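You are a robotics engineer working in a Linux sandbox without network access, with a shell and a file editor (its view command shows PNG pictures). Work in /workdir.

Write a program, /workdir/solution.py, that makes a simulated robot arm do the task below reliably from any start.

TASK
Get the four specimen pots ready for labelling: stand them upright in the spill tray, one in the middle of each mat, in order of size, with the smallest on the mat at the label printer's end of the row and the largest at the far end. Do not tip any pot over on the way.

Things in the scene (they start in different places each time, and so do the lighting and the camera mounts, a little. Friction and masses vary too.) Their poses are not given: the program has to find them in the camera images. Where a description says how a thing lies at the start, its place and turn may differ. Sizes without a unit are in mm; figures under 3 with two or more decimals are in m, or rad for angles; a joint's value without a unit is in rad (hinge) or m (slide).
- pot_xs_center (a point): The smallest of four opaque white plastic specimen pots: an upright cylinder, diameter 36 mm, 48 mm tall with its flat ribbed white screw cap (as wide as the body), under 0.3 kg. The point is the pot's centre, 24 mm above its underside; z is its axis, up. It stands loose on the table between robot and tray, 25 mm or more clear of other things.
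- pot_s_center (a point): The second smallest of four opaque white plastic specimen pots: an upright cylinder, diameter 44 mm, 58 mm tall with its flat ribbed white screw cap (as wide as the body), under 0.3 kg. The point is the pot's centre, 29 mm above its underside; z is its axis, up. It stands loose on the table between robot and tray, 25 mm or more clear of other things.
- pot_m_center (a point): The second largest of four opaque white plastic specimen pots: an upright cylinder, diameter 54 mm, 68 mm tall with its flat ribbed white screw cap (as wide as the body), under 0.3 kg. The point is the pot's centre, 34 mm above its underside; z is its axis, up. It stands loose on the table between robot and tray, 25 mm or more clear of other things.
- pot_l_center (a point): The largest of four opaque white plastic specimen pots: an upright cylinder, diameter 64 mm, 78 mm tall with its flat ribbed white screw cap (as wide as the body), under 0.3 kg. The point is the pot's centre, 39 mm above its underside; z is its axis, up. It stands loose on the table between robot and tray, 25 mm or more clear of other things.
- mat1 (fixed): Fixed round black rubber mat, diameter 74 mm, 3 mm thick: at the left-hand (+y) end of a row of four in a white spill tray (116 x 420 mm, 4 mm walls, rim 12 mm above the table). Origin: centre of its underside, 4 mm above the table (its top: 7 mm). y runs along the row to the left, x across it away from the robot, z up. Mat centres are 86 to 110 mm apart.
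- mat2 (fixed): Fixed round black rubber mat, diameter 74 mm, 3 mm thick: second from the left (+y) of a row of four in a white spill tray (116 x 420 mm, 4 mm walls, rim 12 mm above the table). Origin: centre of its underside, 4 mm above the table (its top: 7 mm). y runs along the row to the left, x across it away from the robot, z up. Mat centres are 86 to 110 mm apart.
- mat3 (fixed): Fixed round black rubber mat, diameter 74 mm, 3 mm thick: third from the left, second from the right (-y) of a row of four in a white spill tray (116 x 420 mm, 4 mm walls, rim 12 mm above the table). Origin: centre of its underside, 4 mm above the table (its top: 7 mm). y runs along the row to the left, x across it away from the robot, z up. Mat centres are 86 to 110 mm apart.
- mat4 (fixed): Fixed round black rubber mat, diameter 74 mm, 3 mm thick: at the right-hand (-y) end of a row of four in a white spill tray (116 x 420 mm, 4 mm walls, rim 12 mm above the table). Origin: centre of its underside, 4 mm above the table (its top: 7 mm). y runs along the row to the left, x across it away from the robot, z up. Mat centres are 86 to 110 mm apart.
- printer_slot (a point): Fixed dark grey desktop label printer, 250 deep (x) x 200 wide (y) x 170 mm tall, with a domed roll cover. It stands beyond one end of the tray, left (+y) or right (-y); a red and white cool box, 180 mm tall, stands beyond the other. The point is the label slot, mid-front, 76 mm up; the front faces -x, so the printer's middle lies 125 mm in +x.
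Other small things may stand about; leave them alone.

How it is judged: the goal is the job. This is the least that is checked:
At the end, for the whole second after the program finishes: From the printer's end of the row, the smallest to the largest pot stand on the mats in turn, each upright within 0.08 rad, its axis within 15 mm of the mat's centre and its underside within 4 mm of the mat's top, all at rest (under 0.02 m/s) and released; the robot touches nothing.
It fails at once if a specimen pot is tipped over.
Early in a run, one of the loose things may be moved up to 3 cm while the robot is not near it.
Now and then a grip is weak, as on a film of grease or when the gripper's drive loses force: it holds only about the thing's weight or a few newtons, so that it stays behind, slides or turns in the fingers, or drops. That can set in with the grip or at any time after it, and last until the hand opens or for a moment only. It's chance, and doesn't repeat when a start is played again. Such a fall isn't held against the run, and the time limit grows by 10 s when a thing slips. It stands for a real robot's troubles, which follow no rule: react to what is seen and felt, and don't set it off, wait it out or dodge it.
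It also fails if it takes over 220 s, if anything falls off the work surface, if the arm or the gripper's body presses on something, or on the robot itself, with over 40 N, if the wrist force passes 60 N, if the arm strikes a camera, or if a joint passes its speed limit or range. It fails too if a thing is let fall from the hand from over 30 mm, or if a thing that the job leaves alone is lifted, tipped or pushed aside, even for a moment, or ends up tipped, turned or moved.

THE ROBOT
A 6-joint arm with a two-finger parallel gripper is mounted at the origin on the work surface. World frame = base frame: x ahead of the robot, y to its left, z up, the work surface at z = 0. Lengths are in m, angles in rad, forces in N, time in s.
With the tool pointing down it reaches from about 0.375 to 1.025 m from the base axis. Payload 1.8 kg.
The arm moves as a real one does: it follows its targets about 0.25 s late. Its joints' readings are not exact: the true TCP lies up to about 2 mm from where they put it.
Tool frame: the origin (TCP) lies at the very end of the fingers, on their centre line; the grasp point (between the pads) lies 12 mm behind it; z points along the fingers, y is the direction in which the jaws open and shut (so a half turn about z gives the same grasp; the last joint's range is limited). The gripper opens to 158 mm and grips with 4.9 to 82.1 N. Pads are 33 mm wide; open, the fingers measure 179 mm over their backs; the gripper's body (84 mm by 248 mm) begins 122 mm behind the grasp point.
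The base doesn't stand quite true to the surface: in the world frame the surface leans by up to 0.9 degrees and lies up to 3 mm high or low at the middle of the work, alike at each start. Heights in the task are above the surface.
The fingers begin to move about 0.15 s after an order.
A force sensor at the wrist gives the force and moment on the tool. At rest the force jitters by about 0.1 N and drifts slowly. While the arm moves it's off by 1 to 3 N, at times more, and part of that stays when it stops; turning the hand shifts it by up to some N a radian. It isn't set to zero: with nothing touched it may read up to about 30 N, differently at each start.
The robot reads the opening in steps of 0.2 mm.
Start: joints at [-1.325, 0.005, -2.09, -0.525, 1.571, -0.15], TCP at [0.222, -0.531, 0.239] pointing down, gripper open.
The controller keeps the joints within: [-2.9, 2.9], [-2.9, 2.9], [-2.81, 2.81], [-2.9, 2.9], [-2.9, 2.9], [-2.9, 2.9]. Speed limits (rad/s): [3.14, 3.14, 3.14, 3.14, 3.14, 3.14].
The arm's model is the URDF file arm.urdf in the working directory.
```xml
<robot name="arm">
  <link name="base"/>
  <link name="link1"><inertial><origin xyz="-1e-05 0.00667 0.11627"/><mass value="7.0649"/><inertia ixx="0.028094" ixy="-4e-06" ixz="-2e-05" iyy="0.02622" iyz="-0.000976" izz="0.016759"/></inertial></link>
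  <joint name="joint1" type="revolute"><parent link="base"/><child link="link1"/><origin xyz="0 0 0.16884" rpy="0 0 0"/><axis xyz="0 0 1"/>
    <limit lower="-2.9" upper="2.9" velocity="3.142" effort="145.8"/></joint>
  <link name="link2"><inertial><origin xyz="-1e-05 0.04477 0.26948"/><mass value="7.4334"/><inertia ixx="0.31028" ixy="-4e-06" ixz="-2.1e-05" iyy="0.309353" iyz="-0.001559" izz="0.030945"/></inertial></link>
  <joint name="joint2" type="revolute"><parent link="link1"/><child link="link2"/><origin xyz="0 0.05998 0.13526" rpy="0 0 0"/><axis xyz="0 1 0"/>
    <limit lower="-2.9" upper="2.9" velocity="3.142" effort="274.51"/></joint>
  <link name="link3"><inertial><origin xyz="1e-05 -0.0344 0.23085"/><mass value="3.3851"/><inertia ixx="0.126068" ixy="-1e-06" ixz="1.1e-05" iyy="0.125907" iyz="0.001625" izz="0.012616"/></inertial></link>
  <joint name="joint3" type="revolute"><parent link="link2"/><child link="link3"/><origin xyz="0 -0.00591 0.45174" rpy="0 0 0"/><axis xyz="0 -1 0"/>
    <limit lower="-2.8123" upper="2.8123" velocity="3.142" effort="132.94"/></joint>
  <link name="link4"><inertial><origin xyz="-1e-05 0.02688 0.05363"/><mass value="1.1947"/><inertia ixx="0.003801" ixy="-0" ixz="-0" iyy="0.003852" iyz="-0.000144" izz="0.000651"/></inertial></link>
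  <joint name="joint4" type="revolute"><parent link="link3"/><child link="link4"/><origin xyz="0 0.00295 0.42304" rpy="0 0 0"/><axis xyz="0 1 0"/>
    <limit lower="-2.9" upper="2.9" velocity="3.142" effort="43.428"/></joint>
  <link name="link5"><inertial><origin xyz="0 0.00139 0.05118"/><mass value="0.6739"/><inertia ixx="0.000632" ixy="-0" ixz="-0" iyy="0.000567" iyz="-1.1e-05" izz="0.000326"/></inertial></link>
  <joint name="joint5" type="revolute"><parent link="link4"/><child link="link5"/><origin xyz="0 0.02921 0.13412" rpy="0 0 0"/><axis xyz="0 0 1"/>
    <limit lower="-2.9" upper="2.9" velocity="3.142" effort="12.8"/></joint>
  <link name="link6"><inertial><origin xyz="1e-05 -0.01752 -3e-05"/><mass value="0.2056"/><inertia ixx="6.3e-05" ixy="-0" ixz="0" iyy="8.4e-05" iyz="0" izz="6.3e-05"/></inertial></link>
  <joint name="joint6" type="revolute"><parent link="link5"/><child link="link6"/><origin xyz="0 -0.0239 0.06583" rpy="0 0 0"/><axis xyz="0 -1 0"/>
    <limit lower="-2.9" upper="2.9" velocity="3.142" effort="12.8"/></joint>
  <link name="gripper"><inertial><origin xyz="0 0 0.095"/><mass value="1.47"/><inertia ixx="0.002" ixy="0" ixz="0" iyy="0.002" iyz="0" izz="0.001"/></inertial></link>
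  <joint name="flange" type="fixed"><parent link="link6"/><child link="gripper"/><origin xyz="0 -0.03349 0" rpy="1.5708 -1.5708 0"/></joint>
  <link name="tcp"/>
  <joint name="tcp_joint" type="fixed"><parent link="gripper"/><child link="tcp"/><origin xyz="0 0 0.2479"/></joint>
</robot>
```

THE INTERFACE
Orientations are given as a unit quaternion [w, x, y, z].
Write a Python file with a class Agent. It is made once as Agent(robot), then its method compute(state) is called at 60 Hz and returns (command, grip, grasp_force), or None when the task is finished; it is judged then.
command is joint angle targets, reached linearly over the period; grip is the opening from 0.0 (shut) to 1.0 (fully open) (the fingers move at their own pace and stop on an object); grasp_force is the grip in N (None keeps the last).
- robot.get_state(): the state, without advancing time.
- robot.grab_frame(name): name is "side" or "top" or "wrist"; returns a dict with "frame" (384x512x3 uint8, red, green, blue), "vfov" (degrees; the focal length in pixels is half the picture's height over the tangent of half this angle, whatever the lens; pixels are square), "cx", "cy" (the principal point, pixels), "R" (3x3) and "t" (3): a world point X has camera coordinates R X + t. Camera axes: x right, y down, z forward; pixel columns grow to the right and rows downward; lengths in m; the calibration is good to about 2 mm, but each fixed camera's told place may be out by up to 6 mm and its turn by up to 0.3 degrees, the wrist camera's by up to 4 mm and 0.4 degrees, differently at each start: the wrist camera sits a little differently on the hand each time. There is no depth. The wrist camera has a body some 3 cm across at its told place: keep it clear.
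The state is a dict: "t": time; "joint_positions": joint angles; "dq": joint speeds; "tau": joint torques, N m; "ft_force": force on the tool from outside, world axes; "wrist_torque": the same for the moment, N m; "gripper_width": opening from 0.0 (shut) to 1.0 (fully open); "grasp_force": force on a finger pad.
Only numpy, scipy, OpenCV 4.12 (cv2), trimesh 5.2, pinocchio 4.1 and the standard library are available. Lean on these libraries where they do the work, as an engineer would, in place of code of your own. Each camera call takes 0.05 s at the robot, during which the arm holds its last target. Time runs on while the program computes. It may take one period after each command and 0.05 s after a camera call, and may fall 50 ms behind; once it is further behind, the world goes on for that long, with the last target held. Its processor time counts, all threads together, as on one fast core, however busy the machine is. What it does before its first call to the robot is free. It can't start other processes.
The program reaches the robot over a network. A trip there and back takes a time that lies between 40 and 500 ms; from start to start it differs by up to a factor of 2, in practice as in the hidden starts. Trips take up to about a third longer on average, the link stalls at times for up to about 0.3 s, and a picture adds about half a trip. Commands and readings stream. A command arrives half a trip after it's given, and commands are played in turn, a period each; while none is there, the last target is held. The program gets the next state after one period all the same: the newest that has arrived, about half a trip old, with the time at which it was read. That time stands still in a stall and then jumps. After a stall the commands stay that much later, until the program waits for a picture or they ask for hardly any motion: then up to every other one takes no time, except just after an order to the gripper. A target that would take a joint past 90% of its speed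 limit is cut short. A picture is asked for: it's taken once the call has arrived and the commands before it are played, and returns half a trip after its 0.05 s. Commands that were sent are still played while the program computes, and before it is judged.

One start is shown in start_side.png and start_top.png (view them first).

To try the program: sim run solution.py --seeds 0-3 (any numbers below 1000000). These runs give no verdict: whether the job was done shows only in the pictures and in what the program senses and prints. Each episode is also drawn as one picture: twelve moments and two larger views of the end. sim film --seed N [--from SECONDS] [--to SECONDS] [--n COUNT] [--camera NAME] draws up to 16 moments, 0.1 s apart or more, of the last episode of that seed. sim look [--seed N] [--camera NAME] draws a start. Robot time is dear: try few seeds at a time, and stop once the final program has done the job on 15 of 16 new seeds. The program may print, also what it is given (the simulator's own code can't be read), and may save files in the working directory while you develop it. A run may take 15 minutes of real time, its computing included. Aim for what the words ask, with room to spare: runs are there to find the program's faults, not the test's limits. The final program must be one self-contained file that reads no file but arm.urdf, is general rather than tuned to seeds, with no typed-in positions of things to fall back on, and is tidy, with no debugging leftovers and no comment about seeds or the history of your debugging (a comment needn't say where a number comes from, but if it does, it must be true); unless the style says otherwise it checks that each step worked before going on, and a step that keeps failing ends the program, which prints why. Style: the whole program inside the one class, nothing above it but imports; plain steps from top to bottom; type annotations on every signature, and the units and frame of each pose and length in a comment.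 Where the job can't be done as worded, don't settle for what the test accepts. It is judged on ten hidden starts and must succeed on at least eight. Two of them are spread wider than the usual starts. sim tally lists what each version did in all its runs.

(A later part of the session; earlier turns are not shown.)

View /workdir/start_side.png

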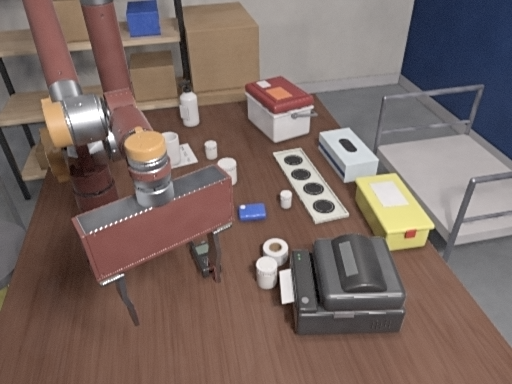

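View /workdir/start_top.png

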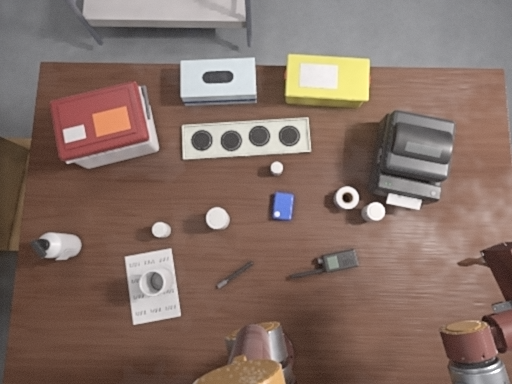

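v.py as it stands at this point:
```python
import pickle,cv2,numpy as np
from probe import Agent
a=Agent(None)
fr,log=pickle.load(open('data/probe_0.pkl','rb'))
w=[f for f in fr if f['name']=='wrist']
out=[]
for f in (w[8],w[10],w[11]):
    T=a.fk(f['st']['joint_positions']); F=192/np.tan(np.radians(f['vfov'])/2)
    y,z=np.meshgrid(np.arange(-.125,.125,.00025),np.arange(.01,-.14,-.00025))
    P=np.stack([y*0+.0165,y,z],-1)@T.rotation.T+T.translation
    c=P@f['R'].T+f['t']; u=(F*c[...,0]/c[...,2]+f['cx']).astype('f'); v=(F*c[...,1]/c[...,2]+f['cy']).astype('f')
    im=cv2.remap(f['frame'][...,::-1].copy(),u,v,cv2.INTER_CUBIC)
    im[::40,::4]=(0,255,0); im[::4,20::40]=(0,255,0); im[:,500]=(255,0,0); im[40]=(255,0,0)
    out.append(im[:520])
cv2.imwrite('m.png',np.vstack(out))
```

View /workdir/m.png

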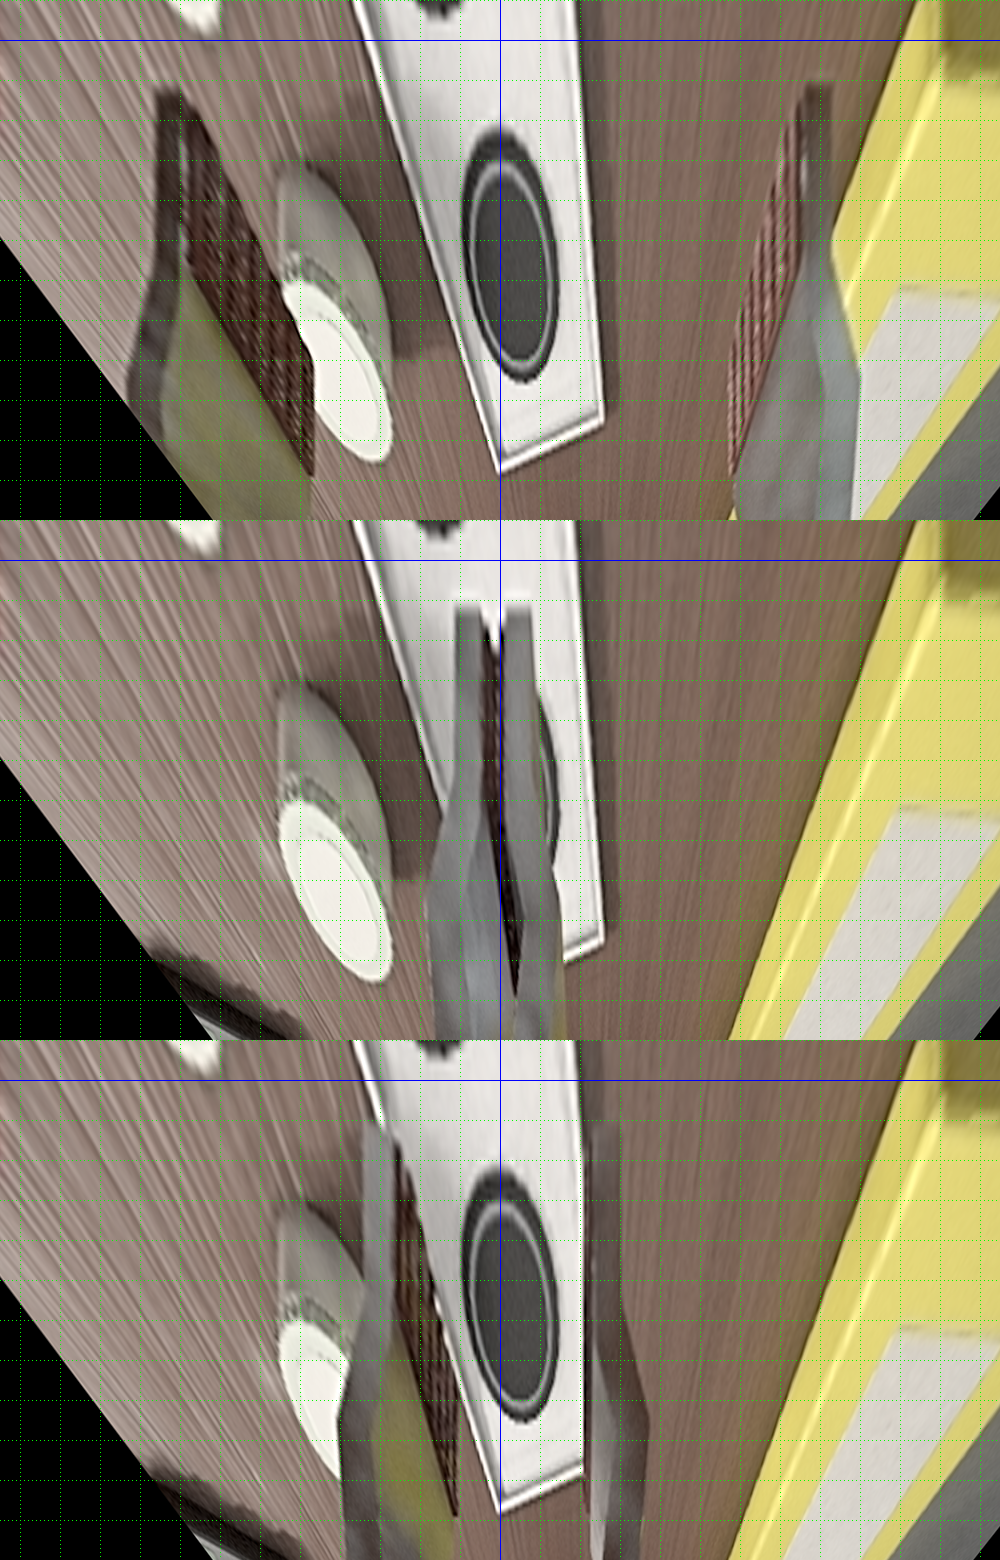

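```bash
cd /workdir; cat > solution.py <<'E'
from dataclasses import dataclass
from typing import Any, Generator, Optional

import cv2
import numpy as np
import pinocchio as pin
from scipy import ndimage, optimize, sparse
from scipy.sparse.csgraph import dijkstra
from scipy.spatial.transform import Rotation


class Agent:
    """Stands four specimen pots on the tray's mats, smallest at the printer's end.

    Units are m, rad, N and s. Positions are in the table frame unless said otherwise: the base
    frame, tilted and raised so that z = 0 is the work surface (measured in `calibrate`).
    A hand pose is [x, y, z, yaw, lean]: the TCP in the table frame, the turn of the downward
    hand about the vertical, and its lean about the jaw axis.
    Methods that take time are generators, which yield once per control period.
    """

    Steps = Generator[None, None, Any]

    @dataclass
    class View:
        rgb: np.ndarray
        grey: np.ndarray
        hidden: np.ndarray  # true at the pixels that the hand may cover
        lens: np.ndarray  # 3x3 camera matrix, pixels
        told: np.ndarray  # 4x4, base frame to camera frame as reported, m
        on_wrist: bool

    @dataclass
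    class Disc:
        centre: np.ndarray  # [x, y, z], table frame, m
        radius: float  # as it appears in the plane that was searched, m
        support: float  # share of the outline that lies on an edge

    PERIOD = 1 / 60  # s
    NAMES = ("smallest", "second smallest", "second largest", "largest")
    RADII = (0.018, 0.022, 0.027, 0.032)  # of the pots, m
    HEIGHTS = (0.048, 0.058, 0.068, 0.078)  # of the pots, m
    MAT_RADIUS = 0.037  # m
    MAT_TOP = 0.007  # above the table, m
    TRAY_HALF = np.array([0.058, 0.210])  # half size across and along the row, m
    RIM_TOP = 0.012  # above the table, m

    STROKE = 0.158  # full opening of the jaws, m
    JAW_GAP = 0.009  # between each open pad and the pot, m
    GRIP_FORCE = 20.0  # N
    GRIP_DEPTH = 0.022  # fingertips below the top of the cap, m
    # A carried pot's underside above the table, m: so low that a pot which slips out lands on
    # its base, and so high that one which only slides down the pads still clears the tray's rim.
    CARRY_Z = GRIP_DEPTH + RIM_TOP + 0.003
    TRAVEL_Z = 0.22  # TCP height that clears the printer and the cool box, m
    SURVEY_Z = 0.32  # TCP height for the overview pictures, m
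    MAX_YAW = 1.92  # keeps the last joint in range, rad
    TRIES = 5  # per pot

    CELL = 0.005  # of the obstacle grid, m
    GRID_X = np.arange(0.25, 1.0, CELL)  # cell centres, table frame, m
    GRID_Y = np.arange(-0.65, 0.65, CELL)
    GRID_Z = np.arange(0.010, 0.185, 0.010)
    STRAY = 0.035  # how far a loose thing may be from where it was last seen, m

    def __init__(self, robot: Any) -> None:
        self.model = pin.buildModelFromUrdf("arm.urdf")
        self.data = self.model.createData()
        self.tcp_id = self.model.getFrameId("tcp")
        self.robot = robot
        self.state: dict = {}
        self.joints = np.zeros(6)  # commanded, rad
        self.pose = np.zeros(5)  # commanded hand pose
        self.opening = self.STROKE  # commanded, m
        self.table = np.eye(4)  # table frame to base frame, m
        self.mount_fix = np.eye(4)  # told to true wrist camera frame, m
        self.mats = np.zeros((4, 2))  # [x, y] of the mat for each pot, table frame, m
        self.pots = np.full((4, 2), np.nan)  # [x, y] where each pot was last seen, table frame, m
        self.tray_centre = np.zeros(2)  # [x, y], table frame, m
        self.tray_yaw = 0.0  # direction across the row, table frame, rad
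        self.surveyed = np.zeros(0, bool)  # [z, x, y] cells of the grid that may be occupied
        self.last_view: Optional[Agent.View] = None  # the latest overview from the wrist
        self.script = self.run()

    def compute(self, state: dict) -> Optional[tuple[np.ndarray, float, float]]:
        self.state = state
        try:
            next(self.script)
        except StopIteration:
            return None
        return self.joints, self.opening / self.STROKE, self.GRIP_FORCE

    # ------------------------------------------------------------------ the job

    def run(self) -> Steps:
        self.joints = np.array(self.state["joint_positions"])
        self.pose = self.measured_pose()
        try:
            yield from self.survey()
            # The pots nearest the tray go first, which clears the way for those behind them.
            for pot in np.argsort(-self.to_tray(self.pots)[:, 0]):
                yield from self.put_on_mat(pot)
            yield from self.check_row()
            print("Done: the four pots stand on their mats.")
        except RuntimeError as error:
            print(f"Stopped: {error}.")
        yield from self.settle()

    def survey(self) -> Steps:
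        """Finds the mats, the pots, the printer's end and whatever else stands about."""
        top = self.photograph("top")
        mats = self.find_mats(top)
        self.find_tray(top, mats)
        printer_is_left = self.printer_is_left(top)

        # Opposite turns of the hand show up the error in the wrist camera's mount.
        views = []
        for across, along, yaw in ((-0.10, -0.25, 0), (-0.04, -0.06, -1.5),
                                   (-0.04, 0.06, 1.5), (-0.10, 0.25, 0)):
            spot = self.tray_centre + [across, along]  # under the camera, table frame, m
            yield from self.travel(self.viewpoint(spot, self.SURVEY_Z, yaw))
            views.append((yield from self.look()))
        self.mats = self.calibrate(views, mats)
        self.tray_centre += (self.mats - mats).mean(axis=0)
        if printer_is_left:
            self.mats = self.mats[::-1]

        for pot in range(4):
            caps = [self.find_cap(view, pot) for view in views]
            caps = [cap for cap in caps if cap] or [self.find_cap(top, pot)]
            if caps[-1] is None:
                raise RuntimeError(f"the {self.NAMES[pot]} pot is nowhere to be seen")
            self.pots[pot] = caps[-1].centre[:2]

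        self.surveyed = self.carve([top] + views)
        low = self.GRID_Z < 0.12  # anything taller is fixed or well out of the way
        self.surveyed[low] = [self.distance_to(level) <= self.STRAY for level in self.surveyed[low]]
        self.last_view = views[-1]

    def put_on_mat(self, pot: int) -> Steps:
        """Moves one pot until it is seen standing in the middle of its mat."""
        for _ in range(self.TRIES):
            view = yield from self.locate(pot)
            if self.is_on_mat(pot):
                return
            trouble = yield from self.transfer(pot, self.obstacles(pot, [self.last_view, view]))
            if trouble:
                print(f"The {self.NAMES[pot]} pot {trouble}.")
            yield from self.withdraw(pot)
            self.last_view = yield from self.look()
            if self.update_pot(self.last_view, pot, 0.03) and self.is_on_mat(pot):
                return
        raise RuntimeError(f"the {self.NAMES[pot]} pot is not on its mat after {self.TRIES} tries")

    def locate(self, pot: int) -> Steps:
        """Measures the pot's place from above it, and returns the picture."""
        for height, reach in ((self.TRAVEL_Z, 0.06), (self.SURVEY_Z, 0.25), (self.TRAVEL_Z, 0.06)):
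            yaw = np.clip(self.pose[3], -1.6, 1.6)
            expected = self.pots[pot].copy()
            yield from self.travel(self.viewpoint(expected, height, yaw))
            view = yield from self.look()
            if self.update_pot(view, pot, reach) and np.hypot(*(self.pots[pot] - expected)) < 0.06:
                return view
        raise RuntimeError(f"the {self.NAMES[pot]} pot cannot be found standing upright")

    def transfer(self, pot: int, occupied: np.ndarray) -> Steps:
        """Picks the pot up and sets it on its mat. Returns what went wrong, if anything did."""
        grip_z = self.HEIGHTS[pot] - self.GRIP_DEPTH  # TCP above the pot's underside, m
        floor = self.floor_at(self.pots[pot])  # under the pot, m
        pick = self.choose_hand_pose(pot, np.r_[self.pots[pot], floor + grip_z], occupied,
                                     self.pose[3], (0.0, 0.2, -0.2))
        place = self.choose_hand_pose(pot, np.r_[self.mats[pot], self.MAT_TOP + grip_z], occupied,
                                      pick[3], (pick[4],))
        route, carry_z = self.plan_route(pot, occupied)

        # Grip, and note how the cap lies in the hand.
        self.opening = 2 * (self.RADII[pot] + self.JAW_GAP)
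        yield from self.travel(self.at_height(pick, self.TRAVEL_Z))
        if not (yield from self.descend(pick)):
            return "could not be reached, as the hand met something"
        if not (yield from self.close_on(pot)):
            return "was not gripped firmly"
        gripped = yield from self.cap_in_hand(pot)
        if gripped is None:
            return "was not seen between the fingers"

        # Lift, and see that it came along.
        yield from self.glide([self.at_height(pick, self.CARRY_Z + grip_z)], 0.08)
        lifted = yield from self.cap_in_hand(pot)
        if not self.is_holding(pot):
            return "stayed behind"
        slide = self.slide_between(gripped, lifted)
        if lifted is None or slide > 0.005:
            yield from self.set_down(pick[2] + slide)
            return "slid in the fingers as it was lifted"

        # Carry, turning the hand on the way.
        path = np.column_stack([route, np.full(len(route), carry_z + grip_z),
                                np.linspace(pick[3:], place[3:], len(route))])
        if carry_z > self.CARRY_Z:
            yield from self.glide(path[:1], 0.12)
        held = yield from self.glide(path, 0.13, holding=pot)
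        arrived = (yield from self.cap_in_hand(pot)) if held else None
        self.pots[pot] = self.pose[:2]
        if not self.is_holding(pot):
            return "slipped out on the way"

        # Set it down, allowing for how it now lies in the hand.
        slide = self.slide_between(gripped, arrived)
        offset = arrived.centre[:2] if arrived and slide < 0.003 else np.zeros(2)
        place[:2] -= offset
        yield from self.glide([self.at_height(place, place[2] + slide + 0.012)], 0.10)
        yield from self.set_down(place[2] + slide)
        return None

    def withdraw(self, pot: int) -> Steps:
        """Lets go and rises straight up, opening wide for a clear view once above the pots."""
        self.opening = 2 * (self.RADII[pot] + self.JAW_GAP)
        yield from self.settle()
        for _ in range(round(3.0 / self.PERIOD)):
            if self.measured_opening() > self.opening - 0.003:
                break
            yield
        else:
            raise RuntimeError("the fingers do not open")
        yield from self.glide([self.at_height(self.pose, self.TRAVEL_Z)], 0.18)
        self.opening = self.STROKE

    def check_row(self) -> Steps:
        """Looks over the finished row, and sees again to any pot that is not where it belongs."""
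        yield from self.travel(self.viewpoint(self.tray_centre + [0.06, 0], self.TRAVEL_Z, 0.0))
        view = self.last_view = yield from self.look()
        for pot in range(4):
            if not (self.update_pot(view, pot, 0.03) and self.is_on_mat(pot)):
                yield from self.put_on_mat(pot)

    def is_on_mat(self, pot: int) -> bool:
        return np.hypot(*(self.pots[pot] - self.mats[pot])) < 0.006

    # ------------------------------------------------------------------ handling a pot

    def descend(self, goal: np.ndarray) -> Steps:
        """Lowers the open hand round a pot. Returns whether it got there without contact."""
        rest = self.state["ft_force"][2]
        yield from self.glide([self.at_height(goal, goal[2] + self.GRIP_DEPTH + 0.015)], 0.18)
        for _ in self.glide([goal], 0.04):
            if self.state["ft_force"][2] - rest > 12.0:
                self.command(self.at_height(goal, self.measured_pose()[2] + 0.003))
                return False
            yield
        yield from self.wait(0.2)
        return True

    def close_on(self, pot: int) -> Steps:
        """Closes the jaws. Returns whether they hold the pot's width with the force asked for."""
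        for opening in np.linspace(self.opening, 2 * self.RADII[pot] - 0.004, 24):
            self.opening = opening
            yield
        self.opening = 0.0
        for _ in range(round(2.5 / self.PERIOD)):
            if self.state["grasp_force"] > 0.6 * self.GRIP_FORCE and self.is_holding(pot):
                return True
            yield
        return False

    def is_holding(self, pot: int) -> bool:
        return abs(self.measured_opening() - 2 * self.RADII[pot]) < 0.004

    def cap_in_hand(self, pot: int) -> Steps:
        """The cap as it appears at its proper height in the hand; its centre is from the TCP."""
        view = yield from self.look()
        view.hidden[:] = False
        centre = self.pose[:3] + [0, 0, self.GRIP_DEPTH]
        caps = self.find_discs(view, centre, 0.02, self.RADII[pot], True, size_error=0.14)
        if not caps:
            return None
        caps[0].centre -= self.pose[:3]
        return caps[0]

    def slide_between(self, before: Disc, after: Optional[Disc]) -> float:
        """How far the cap sank in the hand, m, from how much smaller it looks."""
        if after is None:
            return self.GRIP_DEPTH / 2
        distance = self.camera_offset[2] - self.GRIP_DEPTH
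        return float(np.clip(distance * (before.radius / after.radius - 1), 0, self.GRIP_DEPTH))

    def set_down(self, expected_z: float) -> Steps:
        """Lowers the pot until it is felt to stand, about at the TCP height `expected_z`, m."""
        yield from self.glide([self.at_height(self.pose, min(self.pose[2], expected_z + 0.003))],
                              0.05)
        yield from self.wait(0.3)
        rest = self.state["ft_force"][2]
        while self.pose[2] > expected_z - 0.004:
            if self.state["ft_force"][2] - rest > 4.0:
                break
            self.command(self.at_height(self.pose, self.pose[2] - 0.004 * self.PERIOD))
            yield
        yield from self.settle()

    # ------------------------------------------------------------------ moving the arm

    def tool_frame(self, pose: np.ndarray) -> np.ndarray:
        """4x4, tool frame to table frame, m."""
        return self.frame(Rotation.from_euler("ZYX", [pose[3], pose[4], np.pi]), pose[:3])

    def frame(self, turn: Rotation, shift: np.ndarray) -> np.ndarray:
        return pin.SE3(turn.as_matrix(), np.asarray(shift, float)).homogeneous

    def tcp_at(self, joints: np.ndarray) -> pin.SE3:
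        """Tool frame to base frame, m."""
        pin.framesForwardKinematics(self.model, self.data, joints)
        return self.data.oMf[self.tcp_id]

    def measured_pose(self) -> np.ndarray:
        tool = np.linalg.inv(self.table) @ self.tcp_at(self.state["joint_positions"]).homogeneous
        return np.r_[tool[:3, 3], Rotation.from_matrix(tool[:3, :3]).as_euler("ZYX")[:2]]

    def measured_opening(self) -> float:
        return self.state["gripper_width"] * self.STROKE

    def at_height(self, pose: np.ndarray, z: float) -> np.ndarray:
        return np.r_[pose[:2], z, pose[3:]]

    def viewpoint(self, spot: np.ndarray, z: float, yaw: float) -> np.ndarray:
        """The hand pose that has the wrist camera over `spot`, or as near as the arm can go."""
        xy = spot - 0.08 * np.array([np.cos(yaw), np.sin(yaw)])
        xy *= max(1.0, 0.40 / np.hypot(*xy))
        return np.r_[xy, z, yaw, 0.0]

    def command(self, pose: np.ndarray) -> None:
        """Sets the joint targets for a hand pose close to the last one."""
        goal = pin.SE3(self.table @ self.tool_frame(pose))
        joints = self.joints.copy()
        for _ in range(10):
            error = pin.log6(self.tcp_at(joints).actInv(goal)).vector
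            if np.abs(error).max() < 1e-5:
                break
            jacobian = pin.computeFrameJacobian(self.model, self.data, joints, self.tcp_id)
            joints += np.linalg.solve(jacobian, error)
        if np.abs(error).max() > 1e-4 or np.any(abs(joints) > self.model.upperPositionLimit - 0.02):
            raise RuntimeError(f"the hand pose {pose.round(3)} is out of reach")
        self.joints, self.pose = joints, pose

    def glide(self, poses: Any, speed: float, holding: Optional[int] = None) -> Steps:
        """Moves smoothly through the hand poses at a mean `speed`, m/s.

        Returns False, having come to a halt, if the pot `holding` leaves the fingers.
        """
        path = np.vstack([self.pose, poses])
        steps = np.diff(path, axis=0)
        times = np.maximum(np.linalg.norm(steps[:, :3], axis=1) / speed,
                           np.abs(steps[:, 3:]).max(axis=1) / 1.1)
        share = np.r_[0, np.cumsum(times + 1e-9)]
        share /= share[-1]
        count = round((times.sum() + 0.25) / self.PERIOD)
        for phase in np.linspace(0, np.pi, count + 1)[1:]:
            if holding is not None and not self.is_holding(holding):
                return False
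            done = (1 - np.cos(phase)) / 2
            self.command(np.array([np.interp(done, share, column) for column in path.T]))
            yield
        return True

    def travel(self, goal: np.ndarray) -> Steps:
        yield from self.glide([goal], 0.30)

    def wait(self, duration: float) -> Steps:
        for _ in range(round(duration / self.PERIOD)):
            yield

    def settle(self) -> Steps:
        """Waits until the readings show the arm at its target."""
        for _ in range(round(2.0 / self.PERIOD)):
            if np.abs(self.state["joint_positions"] - self.joints).max() < 0.002:
                return
            yield

    # ------------------------------------------------------------------ cameras

    def look(self) -> Steps:
        """A wrist picture, once the arm has caught up with its target."""
        yield from self.wait(0.45)
        return self.photograph("wrist")

    def photograph(self, name: str) -> View:
        shot = self.robot.grab_frame(name)
        self.state = self.robot.get_state()
        rgb = np.asarray(shot["frame"])
        focal = rgb.shape[0] / 2 / np.tan(np.radians(shot["vfov"]) / 2)
        lens = np.array([[focal, 0, shot["cx"]], [0, focal, shot["cy"]], [0, 0, 1]])
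        told = self.frame(Rotation.from_matrix(shot["R"]), shot["t"])
        view = self.View(rgb, rgb.mean(axis=2, dtype=np.float32), np.zeros(rgb.shape[:2], bool),
                         lens, told, name == "wrist")
        if view.on_wrist:
            view.hidden = self.hand_mask(view)
            self.camera_offset = np.linalg.inv(self.extrinsic(view))[:3, 3] - self.pose[:3]
        return view

    def extrinsic(self, view: View) -> np.ndarray:
        """4x4, table frame to camera frame, m."""
        return (self.mount_fix @ view.told if view.on_wrist else view.told) @ self.table

    def project(self, view: View, points: np.ndarray) -> np.ndarray:
        """Pixels [column, row] of points in the table frame."""
        camera = view.lens @ self.extrinsic(view)[:3]
        pixels = points @ camera[:, :3].T + camera[:, 3]
        return pixels[..., :2] / pixels[..., 2:]

    def sample(self, view: View, image: np.ndarray, points: np.ndarray,
               outside: float = 0.0) -> np.ndarray:
        """What one of the view's images shows at a 2D array of points in the table frame."""
        return cv2.remap(image.astype(np.float32, copy=False),
                         self.project(view, points).astype(np.float32), None, cv2.INTER_LINEAR,
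                         borderValue=outside)

    def plane(self, xs: np.ndarray, ys: np.ndarray, z: float) -> np.ndarray:
        """The points [x, y, z] of a level grid, indexed by x and then y."""
        return np.stack(np.broadcast_arrays(xs[:, None], ys[None, :], z), axis=-1)

    def hand_mask(self, view: View) -> np.ndarray:
        """The pixels of a wrist picture that the fingers and the gripper's body may cover."""
        half = self.measured_opening() / 2
        # Corners in the tool frame, m.
        parts = [[(x, y, -0.125) for x in (-0.05, 0.05) for y in (-0.13, 0.13)]]
        for side in (-1, 1):
            parts.append([(x, side * (half + y), z) for x in (-0.021, 0.021)
                          for y in (-0.006, 0.021) for z in (0.002, -0.134)])
        tool = self.tool_frame(self.pose)
        mask = np.zeros(view.grey.shape, np.uint8)
        for corners in parts:
            pixels = self.project(view, np.array(corners) @ tool[:3, :3].T + tool[:3, 3])
            cv2.fillConvexPoly(mask, cv2.convexHull(pixels.astype(np.int32)), 1)
        return mask > 0

    def calibrate(self, views: list[View], mats: np.ndarray) -> np.ndarray:
        """Fits the wrist camera's mount and the table's plane to the mats and caps in the views.

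        Takes the mats' rough [x, y] and returns them refined, table frame, m.
        """
        marks = np.vstack([np.column_stack([mats, np.full(4, self.MAT_TOP)]),
                           np.column_stack([np.zeros((4, 2)), self.HEIGHTS])])
        sightings = []
        for view in views:
            discs = [next(iter(self.find_discs(view, mat, 0.03, self.MAT_RADIUS, False)), None)
                     for mat in marks[:4].copy()]
            discs += [self.find_cap(view, pot) for pot in range(4)]
            for mark, disc in enumerate(discs):
                if disc:
                    marks[mark] = disc.centre
                    sightings.append((view, mark, self.project(view, disc.centre)))
        if min(sum(mark == mat for _, mark, _ in sightings) for mat in range(4)) == 0:
            raise RuntimeError("the wrist camera does not see all four mats")

        # Likely sizes of the mount's turn (rad) and shift (m), the table's lean (rad) and rise (m).
        spread = np.r_[[0.004] * 3, [0.0025] * 3, 0.01, 0.01, 0.002]

        def misfit(unknowns: np.ndarray) -> np.ndarray:
            errors = unknowns[:9] * spread
            self.mount_fix = self.frame(Rotation.from_rotvec(errors[:3]), errors[3:6])
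            pivot = np.r_[self.tray_centre, 0.0]
            lean = Rotation.from_rotvec([errors[6], errors[7], 0.0])
            self.table = self.frame(lean, pivot - lean.apply(pivot) + [0, 0, errors[8]])
            marks[:, :2] = unknowns[9:].reshape(8, 2)
            pixels = [self.project(view, marks[mark]) - seen for view, mark, seen in sightings]
            return np.r_[np.ravel(pixels) / 0.4, unknowns[:9] / 2]

        fit = optimize.least_squares(misfit, np.r_[np.zeros(9), marks[:, :2].ravel()],
                                     loss="soft_l1", x_scale="jac", max_nfev=30)
        fit = optimize.least_squares(misfit, fit.x, loss="cauchy", x_scale="jac", max_nfev=30)
        if np.median(np.abs(misfit(fit.x))) > 3:
            raise RuntimeError("the wrist camera's pictures do not agree with each other")
        return marks[:4, :2]

    # ------------------------------------------------------------------ finding things

    def find_discs(self, view: View, near: np.ndarray, reach: float, radius: float, bright: bool,
                   size_error: float = 0.07, most: int = 6) -> list[Disc]:
        """Level white caps or black mats within `reach` of the point `near`, the clearest first."""
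        step = max(0.001, reach / 200)  # of the rectified picture, m
        span = np.arange(-reach - radius, reach + radius, step)
        points = self.plane(near[0] + span, near[1] + span, near[2])
        image = cv2.GaussianBlur(self.sample(view, view.grey, points), (0, 0), 0.0015 / step)

        # Edges vote for the centres that they face; strong edges count no more than clear ones.
        slope = np.array(np.gradient(image if bright else -image)) * (0.001 / step)
        slope /= np.hypot(*slope) + 3.0
        size = round(radius / step) + 3
        spokes = np.mgrid[-size:size + 1, -size:size + 1] * step
        length = np.hypot(*spokes) + 1e-9
        ring = np.exp(-((length - radius) / 0.002) ** 2)
        votes = sum(cv2.filter2D(part, -1, -spoke / length * ring / ring.sum())
                    for part, spoke in zip(slope, spokes))
        votes[np.hypot(span[:, None], span[None, :]) > reach] = 0
        peaks = (votes == ndimage.maximum_filter(votes, size)) & (votes > 0.15)

        starts = points[peaks][np.argsort(-votes[peaks])[:most]]
        discs = [self.fit_disc(view, start, radius, bright) for start in starts]
        return [disc for disc in discs if disc and abs(disc.radius / radius - 1) < size_error]

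    def fit_disc(self, view: View, centre: np.ndarray, radius: float,
                 bright: bool) -> Optional[Disc]:
        """Fits a circle to the edge round `centre`, if it bounds an evenly white or black disc."""
        angles = np.linspace(0, 2 * np.pi, 72, endpoint=False)
        rays = np.column_stack([np.cos(angles), np.sin(angles), np.zeros(72)])
        design = np.column_stack([rays[:, :2], np.ones(72)])
        pixel = (self.extrinsic(view) @ np.r_[centre, 1])[2] / view.lens[0, 0]  # its size there, m
        for window in (max(0.18 * radius, 2 * pixel), 2.5 * pixel, 1.5 * pixel):
            offsets = np.arange(-window, window, pixel / 8)
            points = centre + rays[:, None] * (radius + offsets)[None, :, None]
            fall = (self.sample(view, view.grey, points - rays[:, None] * 0.7 * pixel)
                    - self.sample(view, view.grey, points + rays[:, None] * 0.7 * pixel))
            fall *= 1 if bright else -1
            usable = (self.sample(view, view.hidden, points, 1.0).max(axis=1) == 0)
            usable &= fall.max(axis=1) > 12
            if usable.sum() < 30:
                return None
            edge = offsets[fall.argmax(axis=1)]
            weight = usable * 1.0
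            for scale in (3.0, 2.0, 1.0, 0.7, 0.5, 0.5):
                change = np.linalg.lstsq(design * weight[:, None], edge * weight, rcond=None)[0]
                misfit = (edge - design @ change) / pixel
                weight = usable / (1 + (misfit / scale) ** 2)
            centre, radius = centre + [change[0], change[1], 0], radius + change[2]

        support = np.mean(usable & (np.abs(misfit) < 0.7))
        face = self.sample(view, view.grey,
                           centre + rays[:, None] * np.linspace(0, 0.7 * radius, 8)[None, :, None])
        darkest, middle, brightest = np.percentile(face, [5, 50, 95])
        if bright:
            is_even = darkest > 0.7 * brightest and middle > 1.15 * np.median(view.grey)
        else:
            is_even = brightest < 0.7 * np.percentile(view.grey, 99)
        return self.Disc(centre, radius, support) if is_even and support > 0.5 else None

    def find_cap(self, view: View, pot: int) -> Optional[Disc]:
        """The cap of one pot, anywhere on the table in front of the tray."""
        near = np.r_[self.tray_centre[0], 0.0, self.HEIGHTS[pot]]
        caps = self.find_discs(view, near, 0.6, self.RADII[pot], True, most=8)
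        caps = [cap for cap in caps if cap.support > 0.75]
        return caps[0] if caps else None

    def update_pot(self, view: View, pot: int, reach: float) -> bool:
        """Looks for the pot within `reach`, m, of its last place. Returns whether it was seen."""
        for _ in range(2):
            floor = self.floor_at(self.pots[pot])
            near = np.r_[self.pots[pot], floor + self.HEIGHTS[pot]]
            caps = self.find_discs(view, near, reach, self.RADII[pot], True)
            if not caps:
                return False
            self.pots[pot] = caps[0].centre[:2]
            if self.floor_at(self.pots[pot]) == floor:
                break
        return True

    def find_mats(self, top: View) -> np.ndarray:
        """[x, y] of the four mats from right to left, table frame, m."""
        middle = np.r_[self.GRID_X.mean(), 0.0, self.MAT_TOP]
        discs = self.find_discs(top, middle, 0.5, self.MAT_RADIUS, False, size_error=0.12, most=10)
        mats = np.array(sorted((disc.centre[1], disc.centre[0]) for disc in discs[:4]))
        if len(mats) < 4 or np.any(abs(np.hypot(*np.diff(mats, axis=0).T) - 0.098) > 0.025):
            raise RuntimeError("no row of four mats is to be seen")
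        return mats[:, ::-1].copy()

    def find_tray(self, top: View, mats: np.ndarray) -> None:
        """Fits the tray's outline, white inside and table outside, round the mats."""
        share = np.linspace(-0.9, 0.9, 15)
        sides = np.array([(side, s) for side in (-1, 1) for s in share]
                         + [(s, side) for side in (-1, 1) for s in share[::2]])
        row = mats[-1] - mats[0]
        shifts = self.plane(np.arange(-0.02, 0.021, 0.002), np.arange(-0.05, 0.051, 0.002), 0.0)
        centres = shifts.reshape(-1, 1, 3) + np.r_[mats.mean(axis=0), self.RIM_TOP]
        best = -np.inf
        for yaw in np.arctan2(-row[0], row[1]) + np.linspace(-0.12, 0.12, 17):
            turn = Rotation.from_euler("z", yaw).as_matrix()[:, :2]
            inner, outer = (self.sample(top, top.grey, centres + sides * half @ turn.T)
                            for half in (self.TRAY_HALF - 0.003, self.TRAY_HALF + 0.004))
            contrast = (inner - outer).mean(axis=1)
            if contrast.max() > best:
                best = contrast.max()
                self.tray_centre, self.tray_yaw = centres[contrast.argmax(), 0, :2].copy(), yaw

    def printer_is_left(self, top: View) -> bool:
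        """Tells the dark grey printer from the red-lidded cool box beyond the tray's ends."""
        points = self.plane(self.GRID_X[self.GRID_X > 0.5], self.GRID_Y, 0.15)
        along = self.to_tray(points[..., :2])[..., 1]
        red, green, blue = (self.sample(top, top.rgb[..., i], points, 255.0) for i in range(3))
        is_red = (red > 1.6 * green) & (red > 1.6 * blue) & (green < 1.15 * blue)
        is_dark = (abs(red - blue) < 0.15 * red) & (red < 0.8 * np.median(top.rgb[..., 0]))
        left, right = along > self.TRAY_HALF[1], along < -self.TRAY_HALF[1]
        box_is_right = is_red[right].sum() > is_red[left].sum()
        if box_is_right != (is_dark[left].sum() > is_dark[right].sum()):
            raise RuntimeError("it is not clear at which end of the tray the printer stands")
        return box_is_right

    def to_tray(self, xy: np.ndarray) -> np.ndarray:
        """[x, y] in the table frame to [across, along] the row from the tray's centre, m."""
        return (xy - self.tray_centre) @ Rotation.from_euler("z", self.tray_yaw).as_matrix()[:2, :2]

    def beyond_rim(self, xy: np.ndarray) -> np.ndarray:
        """How far [x, y] lies outside the tray, m; negative inside."""
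        return (np.abs(self.to_tray(xy)) - self.TRAY_HALF).max(axis=-1)

    def floor_at(self, xy: np.ndarray) -> float:
        """The height on which a pot at [x, y] stands, m."""
        return self.MAT_TOP if self.beyond_rim(xy) < 0 else 0.0

    # ------------------------------------------------------------------ keeping clear of things

    def carve(self, views: list[View]) -> np.ndarray:
        """[z, x, y] cells of the grid through which no view sees bare table, the tray left out."""
        levels = [self.plane(self.GRID_X, self.GRID_Y, z) for z in self.GRID_Z]
        occupied = np.array([self.beyond_rim(levels[0][..., :2]) > 0.008] * len(levels))
        for view in views:
            # The table's wood keeps its tint in shadow and, mostly, in glare.
            red, green, blue = cv2.split(cv2.GaussianBlur(view.rgb.astype(np.float32), (0, 0), 0.8))
            redness, warmth = (red - green) / (red + 10), (green - blue) / (red + 10)
            wood = ~view.hidden & (redness > 0.08) & (redness < 0.3)
            redness, warmth = redness / np.median(redness[wood]), warmth / np.median(warmth[wood])
            bare = (redness > 0.6) & (redness < 1.7) & (warmth > 0.35) & ~view.hidden
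            bare = cv2.erode(bare.astype(np.float32), np.ones((3, 3)))
            occupied &= np.array([self.sample(view, bare, level) < 0.5 for level in levels])
        return occupied

    def obstacles(self, pot: int, views: list[View]) -> np.ndarray:
        """[z, x, y] cells that the hand and this pot must keep out of, as the fresh views show."""
        occupied = self.surveyed & self.carve(views)
        cells = self.plane(self.GRID_X, self.GRID_Y, 0.0)[..., :2]
        distance = np.linalg.norm(cells - self.pots[:, None, None], axis=-1)
        occupied[:, distance[pot] < self.RADII[pot] + 0.018] = False
        for other in set(range(4)) - {pot}:
            self.update_pot(views[-1], other, self.STRAY)
            inside = np.linalg.norm(cells - self.pots[other], axis=-1) < self.RADII[other]
            occupied[self.GRID_Z < self.HEIGHTS[other] + 0.012] |= inside
        return occupied

    def distance_to(self, blocked: np.ndarray) -> np.ndarray:
        """From each [x, y] cell to the nearest blocked one, m."""
        free = (~blocked).astype(np.uint8)
        return cv2.distanceTransform(free, cv2.DIST_L2, cv2.DIST_MASK_PRECISE) * self.CELL

    def choose_hand_pose(self, pot: int, tcp: np.ndarray, occupied: np.ndarray, last_yaw: float,
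                         leans: tuple[float, ...]) -> np.ndarray:
        """The hand pose at `tcp` that leaves the most room round the open fingers and the body."""
        solid = np.logical_or.accumulate(occupied[::-1], axis=0)[::-1]
        z, x, y = np.nonzero(solid & ~ndimage.binary_erosion(solid))
        points = np.column_stack([self.GRID_X[x], self.GRID_Y[y], self.GRID_Z[z]]) - tcp
        points = points[(np.hypot(*points.T[:2]) < 0.17) & (points[:, 2] > -0.02)]
        jaw = self.RADII[pot] + self.JAW_GAP
        # Fingertips, finger shanks and body: half sizes in x and y and lowest z in the tool
        # frame, and the room beyond which more is of no use, m.
        parts = ((0.0165, jaw + 0.0105, 0.0, 0.020), (0.020, jaw + 0.018, -0.050, 0.020),
                 (0.042, 0.124, -0.134, 0.025))
        best, best_score, best_room = None, -np.inf, 0.0
        for lean in leans:
            for yaw in np.linspace(-self.MAX_YAW, self.MAX_YAW, 33):
                pose = np.r_[tcp, yaw, lean]
                local = points @ self.tool_frame(pose)[:3, :3]
                rooms = []
                for half_x, half_y, low, enough in parts:
                    gaps = np.column_stack([abs(local[:, :2]) - [half_x, half_y], local[:, 2] - low])
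                    gaps = np.linalg.norm(gaps.clip(0), axis=1) + gaps.max(axis=1).clip(None, 0)
                    rooms.append(gaps.min(initial=enough))
                # Other things being equal: jaws across the row, no lean and little turning.
                score = (2 * min(rooms) + np.mean(rooms) - 0.08 * abs(lean)
                         - 0.004 * abs(np.cos(yaw - self.tray_yaw)) - 0.001 * abs(yaw - last_yaw))
                if score > best_score:
                    best, best_score, best_room = pose, score, min(rooms)
        if best_room < -0.005:
            raise RuntimeError(f"the hand has no room round the {self.NAMES[pot]} pot")
        return best

    def plan_route(self, pot: int, occupied: np.ndarray) -> tuple[np.ndarray, float]:
        """The lowest clear way to the mat: its [x, y] points and the pot's underside height, m."""
        cells = self.plane(self.GRID_X, self.GRID_Y, 0.0)[..., :2]
        start, goal = (np.linalg.norm(cells - xy, axis=-1).argmin()
                       for xy in (self.pots[pot], self.mats[pot]))
        index = np.arange(cells[..., 0].size).reshape(cells.shape[:2])
        pairs = ((index[1:], index[:-1]), (index[:, 1:], index[:, :-1]),
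                 (index[1:, 1:], index[:-1, :-1]), (index[1:, :-1], index[:-1, 1:]))
        tails, heads = (np.concatenate([pair[end].ravel() for pair in pairs]) for end in (0, 1))
        on_rim = np.abs(self.beyond_rim(cells)).ravel() < self.RADII[pot]
        cells = cells.reshape(-1, 2)
        lengths = np.linalg.norm(cells[tails] - cells[heads], axis=1)

        for rise in (0.0, 0.03, 0.06, 0.09, 0.18):
            room = self.distance_to(occupied[self.GRID_Z > rise].any(axis=0)).ravel()
            room = np.minimum(room - self.RADII[pot], 0.05)  # round the pot, m
            needed = np.clip(min(room[start], room[goal]) - 0.002, 0.016, 0.024)
            cost = 1 + 8 * (1 - room / 0.05) ** 2 + 1.5 * on_rim
            clear = (room[tails] >= needed) & (room[heads] >= needed)
            weights = lengths * (cost[tails] + cost[heads]) / 2
            graph = sparse.coo_array((weights[clear], (tails[clear], heads[clear])),
                                     shape=(len(cells), len(cells)))
            total, previous = dijkstra(graph, False, goal, return_predecessors=True)
            if total[start] < 2.5:
                nodes = [start]
                while nodes[-1] != goal:
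                    nodes.append(previous[nodes[-1]])
                route = np.vstack([self.pots[pot], cells[nodes], self.mats[pot]])
                route[1:-1] = ndimage.gaussian_filter1d(route, 2.0, axis=0, mode="nearest")[1:-1]
                return route, self.CARRY_Z + rise
        raise RuntimeError(f"there is no clear way for the {self.NAMES[pot]} pot")
E
cat > devtail.py <<'E'

import pickle, time, os
Base=Agent
class Agent(Base):
    def __init__(s,robot):
        s.rec=dict(log=[],views=[],ev=[]); super().__init__(robot)
    def say(s,*a): print('%.1f'%s.state['t'],*a)
    def compute(s,st):
        try: r=super().compute(st)
        except Exception:
            import traceback; print(traceback.format_exc()); r=None
        s.rec['log'].append(np.r_[st['t'],s.pose,s.measured_pose(),st['ft_force'],st['wrist_torque'],st['gripper_width']*.158,st['grasp_force'],s.opening])
        if r is None:
            s.rec.update(table=s.table,fix=s.mount_fix,mats=s.mats,pots=s.pots,tc=s.tray_centre,ty=s.tray_yaw)
            s.rec['end']=[s.robot.grab_frame(n) for n in ('side',)]
            n='data/run_%.4f_%.4f_%d.pkl'%(*s.tray_centre,time.time()%100000); pickle.dump(s.rec,open(n,'wb')); print(n)
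        return r
    def photograph(s,name):
        v=super().photograph(name); s.rec['views'].append(dict(rgb=v.rgb,hidden=v.hidden.copy(),lens=v.lens,told=v.told,on_wrist=v.on_wrist,t=s.state['t'],pose=s.pose.copy(),pots=s.pots.copy())); return v
    def survey(s):
        yield from super().survey()
        s.say('fix',(s.mount_fix[:3,3]*1e3).round(1),np.degrees(Rotation.from_matrix(s.mount_fix[:3,:3]).as_rotvec()).round(2),'lean',np.degrees(s.table[2,:2]).round(2),'z',round(1e3*(s.table@[.6,0,0,1])[2],1),'pots',s.pots.round(3).tolist())
    def locate(s,pot):
        p=s.pots[pot].copy(); v=yield from super().locate(pot); s.say('== locate',pot,'moved',((s.pots[pot]-p)*1e3).round(1)); return v
    def cap_in_hand(s,pot):
        c=yield from super().cap_in_hand(pot)
        s.say(' hand',len(s.rec['views'])-1,c and ((c.centre[:2]*1e3).round(1),round(c.radius*1e3,2),round(c.support,2)),'w %.1f f %.1f'%(s.measured_opening()*1e3,s.state['grasp_force'])); return c
    def plan_route(s,pot,occ):
        r=super().plan_route(pot,occ); s.rec['ev'].append((pot,(occ*s.GRID_Z[:,None,None]).max(0),r[0],s.poses[-2:])); s.say(' route',round(r[1],3),len(r[0]),[p[3:].round(2) for p in s.poses[-2:]]); return r
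    poses=[]
    def choose_hand_pose(s,*a):
        p=super().choose_hand_pose(*a); s.poses.append(p.copy()); return p
    def set_down(s,z,*a):
        f=s.state['ft_force'][2]; r=yield from super().set_down(z,*a); s.say(' down dz %.1f dF %.1f'%((s.pose[2]-z)*1e3,s.state['ft_force'][2]-f),r); return r
    def check_row(s):
        s.say('errs',((s.pots-s.mats)*1e3).round(1).tolist())
        yield from super().check_row(); s.say('errs',((s.pots-s.mats)*1e3).round(1).tolist())
E
cat > off.py <<'E'
import pickle,cv2,numpy as np,time
from solution import *
fr,log=pickle.load(open('data/probe_0.pkl','rb'))
class R:
    def grab_frame(s,n): return s.f
    def get_state(s): return s.f['st']
r=R(); a=Agent(r)
def V(f):
    r.f=f; a.state=f['st']; a.pose=a.measured_pose(); return a.photograph(f['name'])
t=time.process_time
top=V(fr[0]); t0=t(); m=a.find_mats(top); print(m); a.find_tray(top,m); print(a.tray_centre,a.tray_yaw,a.printer_is_left(top),t()-t0)
w=[V(f) for f in fr if f['name']=='wrist']
for v in [top]+w[:9]:
    t0=t();print([ (c.centre[:2].round(4),round(c.radius*1e3,1),round(c.support,2)) if c else None for c in [a.find_cap(v,p) for p in range(4)]],t()-t0)
t0=t();vs=[w[i] for i in (2,3,4,7,8)]; a.mats=a.calibrate(vs,m); print(a.mats,t()-t0,a.mount_fix,a.table); a.tray_centre+=(a.mats-m).mean(0)
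for v in w[:9]:
    print([ (c.centre[:2].round(4),round(c.radius*1e3,1),round(c.support,2)) if c else None for c in [a.find_cap(v,p) for p in range(4)]])
t0=t();occ=a.carve([top]+vs);print(t()-t0)
H=(occ*a.GRID_Z[:,None,None]).max(0)[::-1,::-1]
im=cv2.resize(cv2.applyColorMap((H*1400).astype(np.uint8),cv2.COLORMAP_TURBO),(1024,591),interpolation=0)
cv2.imwrite('m.png',np.vstack([im,np.hstack([(v.rgb[...,::-1]*(1-.5*v.hidden[...,None])).astype(np.uint8) for v in (w[8],w[11])])]))
E
python3 off.py
```

View /workdir/m.png

```text
[[ 0.56104843 -0.10633916]
 [ 0.53718121 -0.01431979]
 [ 0.53086533  0.07672543]
 [ 0.49534563  0.175783  ]]
[0.53311015 0.03296237] 0.22880930742337144 True 0.12477978799999989
[None, None, (array([0.4419, 0.3442]), np.float64(28.5), np.float64(0.78)), None] 0.19785182600000017
[None, None, None, None] 0.10755771300000005
[(array([ 0.383 , -0.2557]), np.float64(18.2), np.float64(0.94)), None, None, None] 0.1499825210000001
[None, None, None, None] 0.1501296350000001
[None, None, None, None] 0.1375436139999997
[None, None, None, None] 0.14531850299999993
[None, None, None, None] 0.11142932299999986
[None, None, None, None] 0.12118653199999985
[None, None, None, None] 0.10931286100000026
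[None, (array([ 0.4278, -0.028 ]), np.float64(21.8), np.float64(0.79)), None, None] 0.1145083050000002
[[ 0.56811871 -0.11545713]
 [ 0.54389386 -0.02285925]
 [ 0.53712592  0.06874323]
 [ 0.50152872  0.16842314]] 0.742229236 [[ 0.99999404  0.00299252 -0.00172048 -0.00219207]
 [-0.00298996  0.99999443  0.00148441  0.00189664]
 [ 0.00172491 -0.00147926  0.99999742  0.00325329]
 [ 0.          0.          0.          1.        ]] [[ 9.99999145e-01  2.35104211e-06  1.30795419e-03  3.78513289e-07]
 [ 2.35104211e-06  9.99993538e-01 -3.59497836e-03 -1.04036296e-06]
 [-1.30795419e-03  3.59497836e-03  9.99992683e-01 -7.24557962e-04]
 [ 0.00000000e+00  0.00000000e+00  0.00000000e+00  1.00000000e+00]]
[None, None, None, None]
[(array([ 0.3864, -0.2569]), np.float64(18.4), np.float64(0.97)), None, None, None]
[None, None, None, None]
[None, None, None, None]
[None, None, None, None]
[None, None, None, None]
[None, None, None, None]
[None, None, None, None]
[None, (array([ 0.4293, -0.0247]), np.float64(21.9), np.float64(0.79)), None, None]
0.09755516499999928
```

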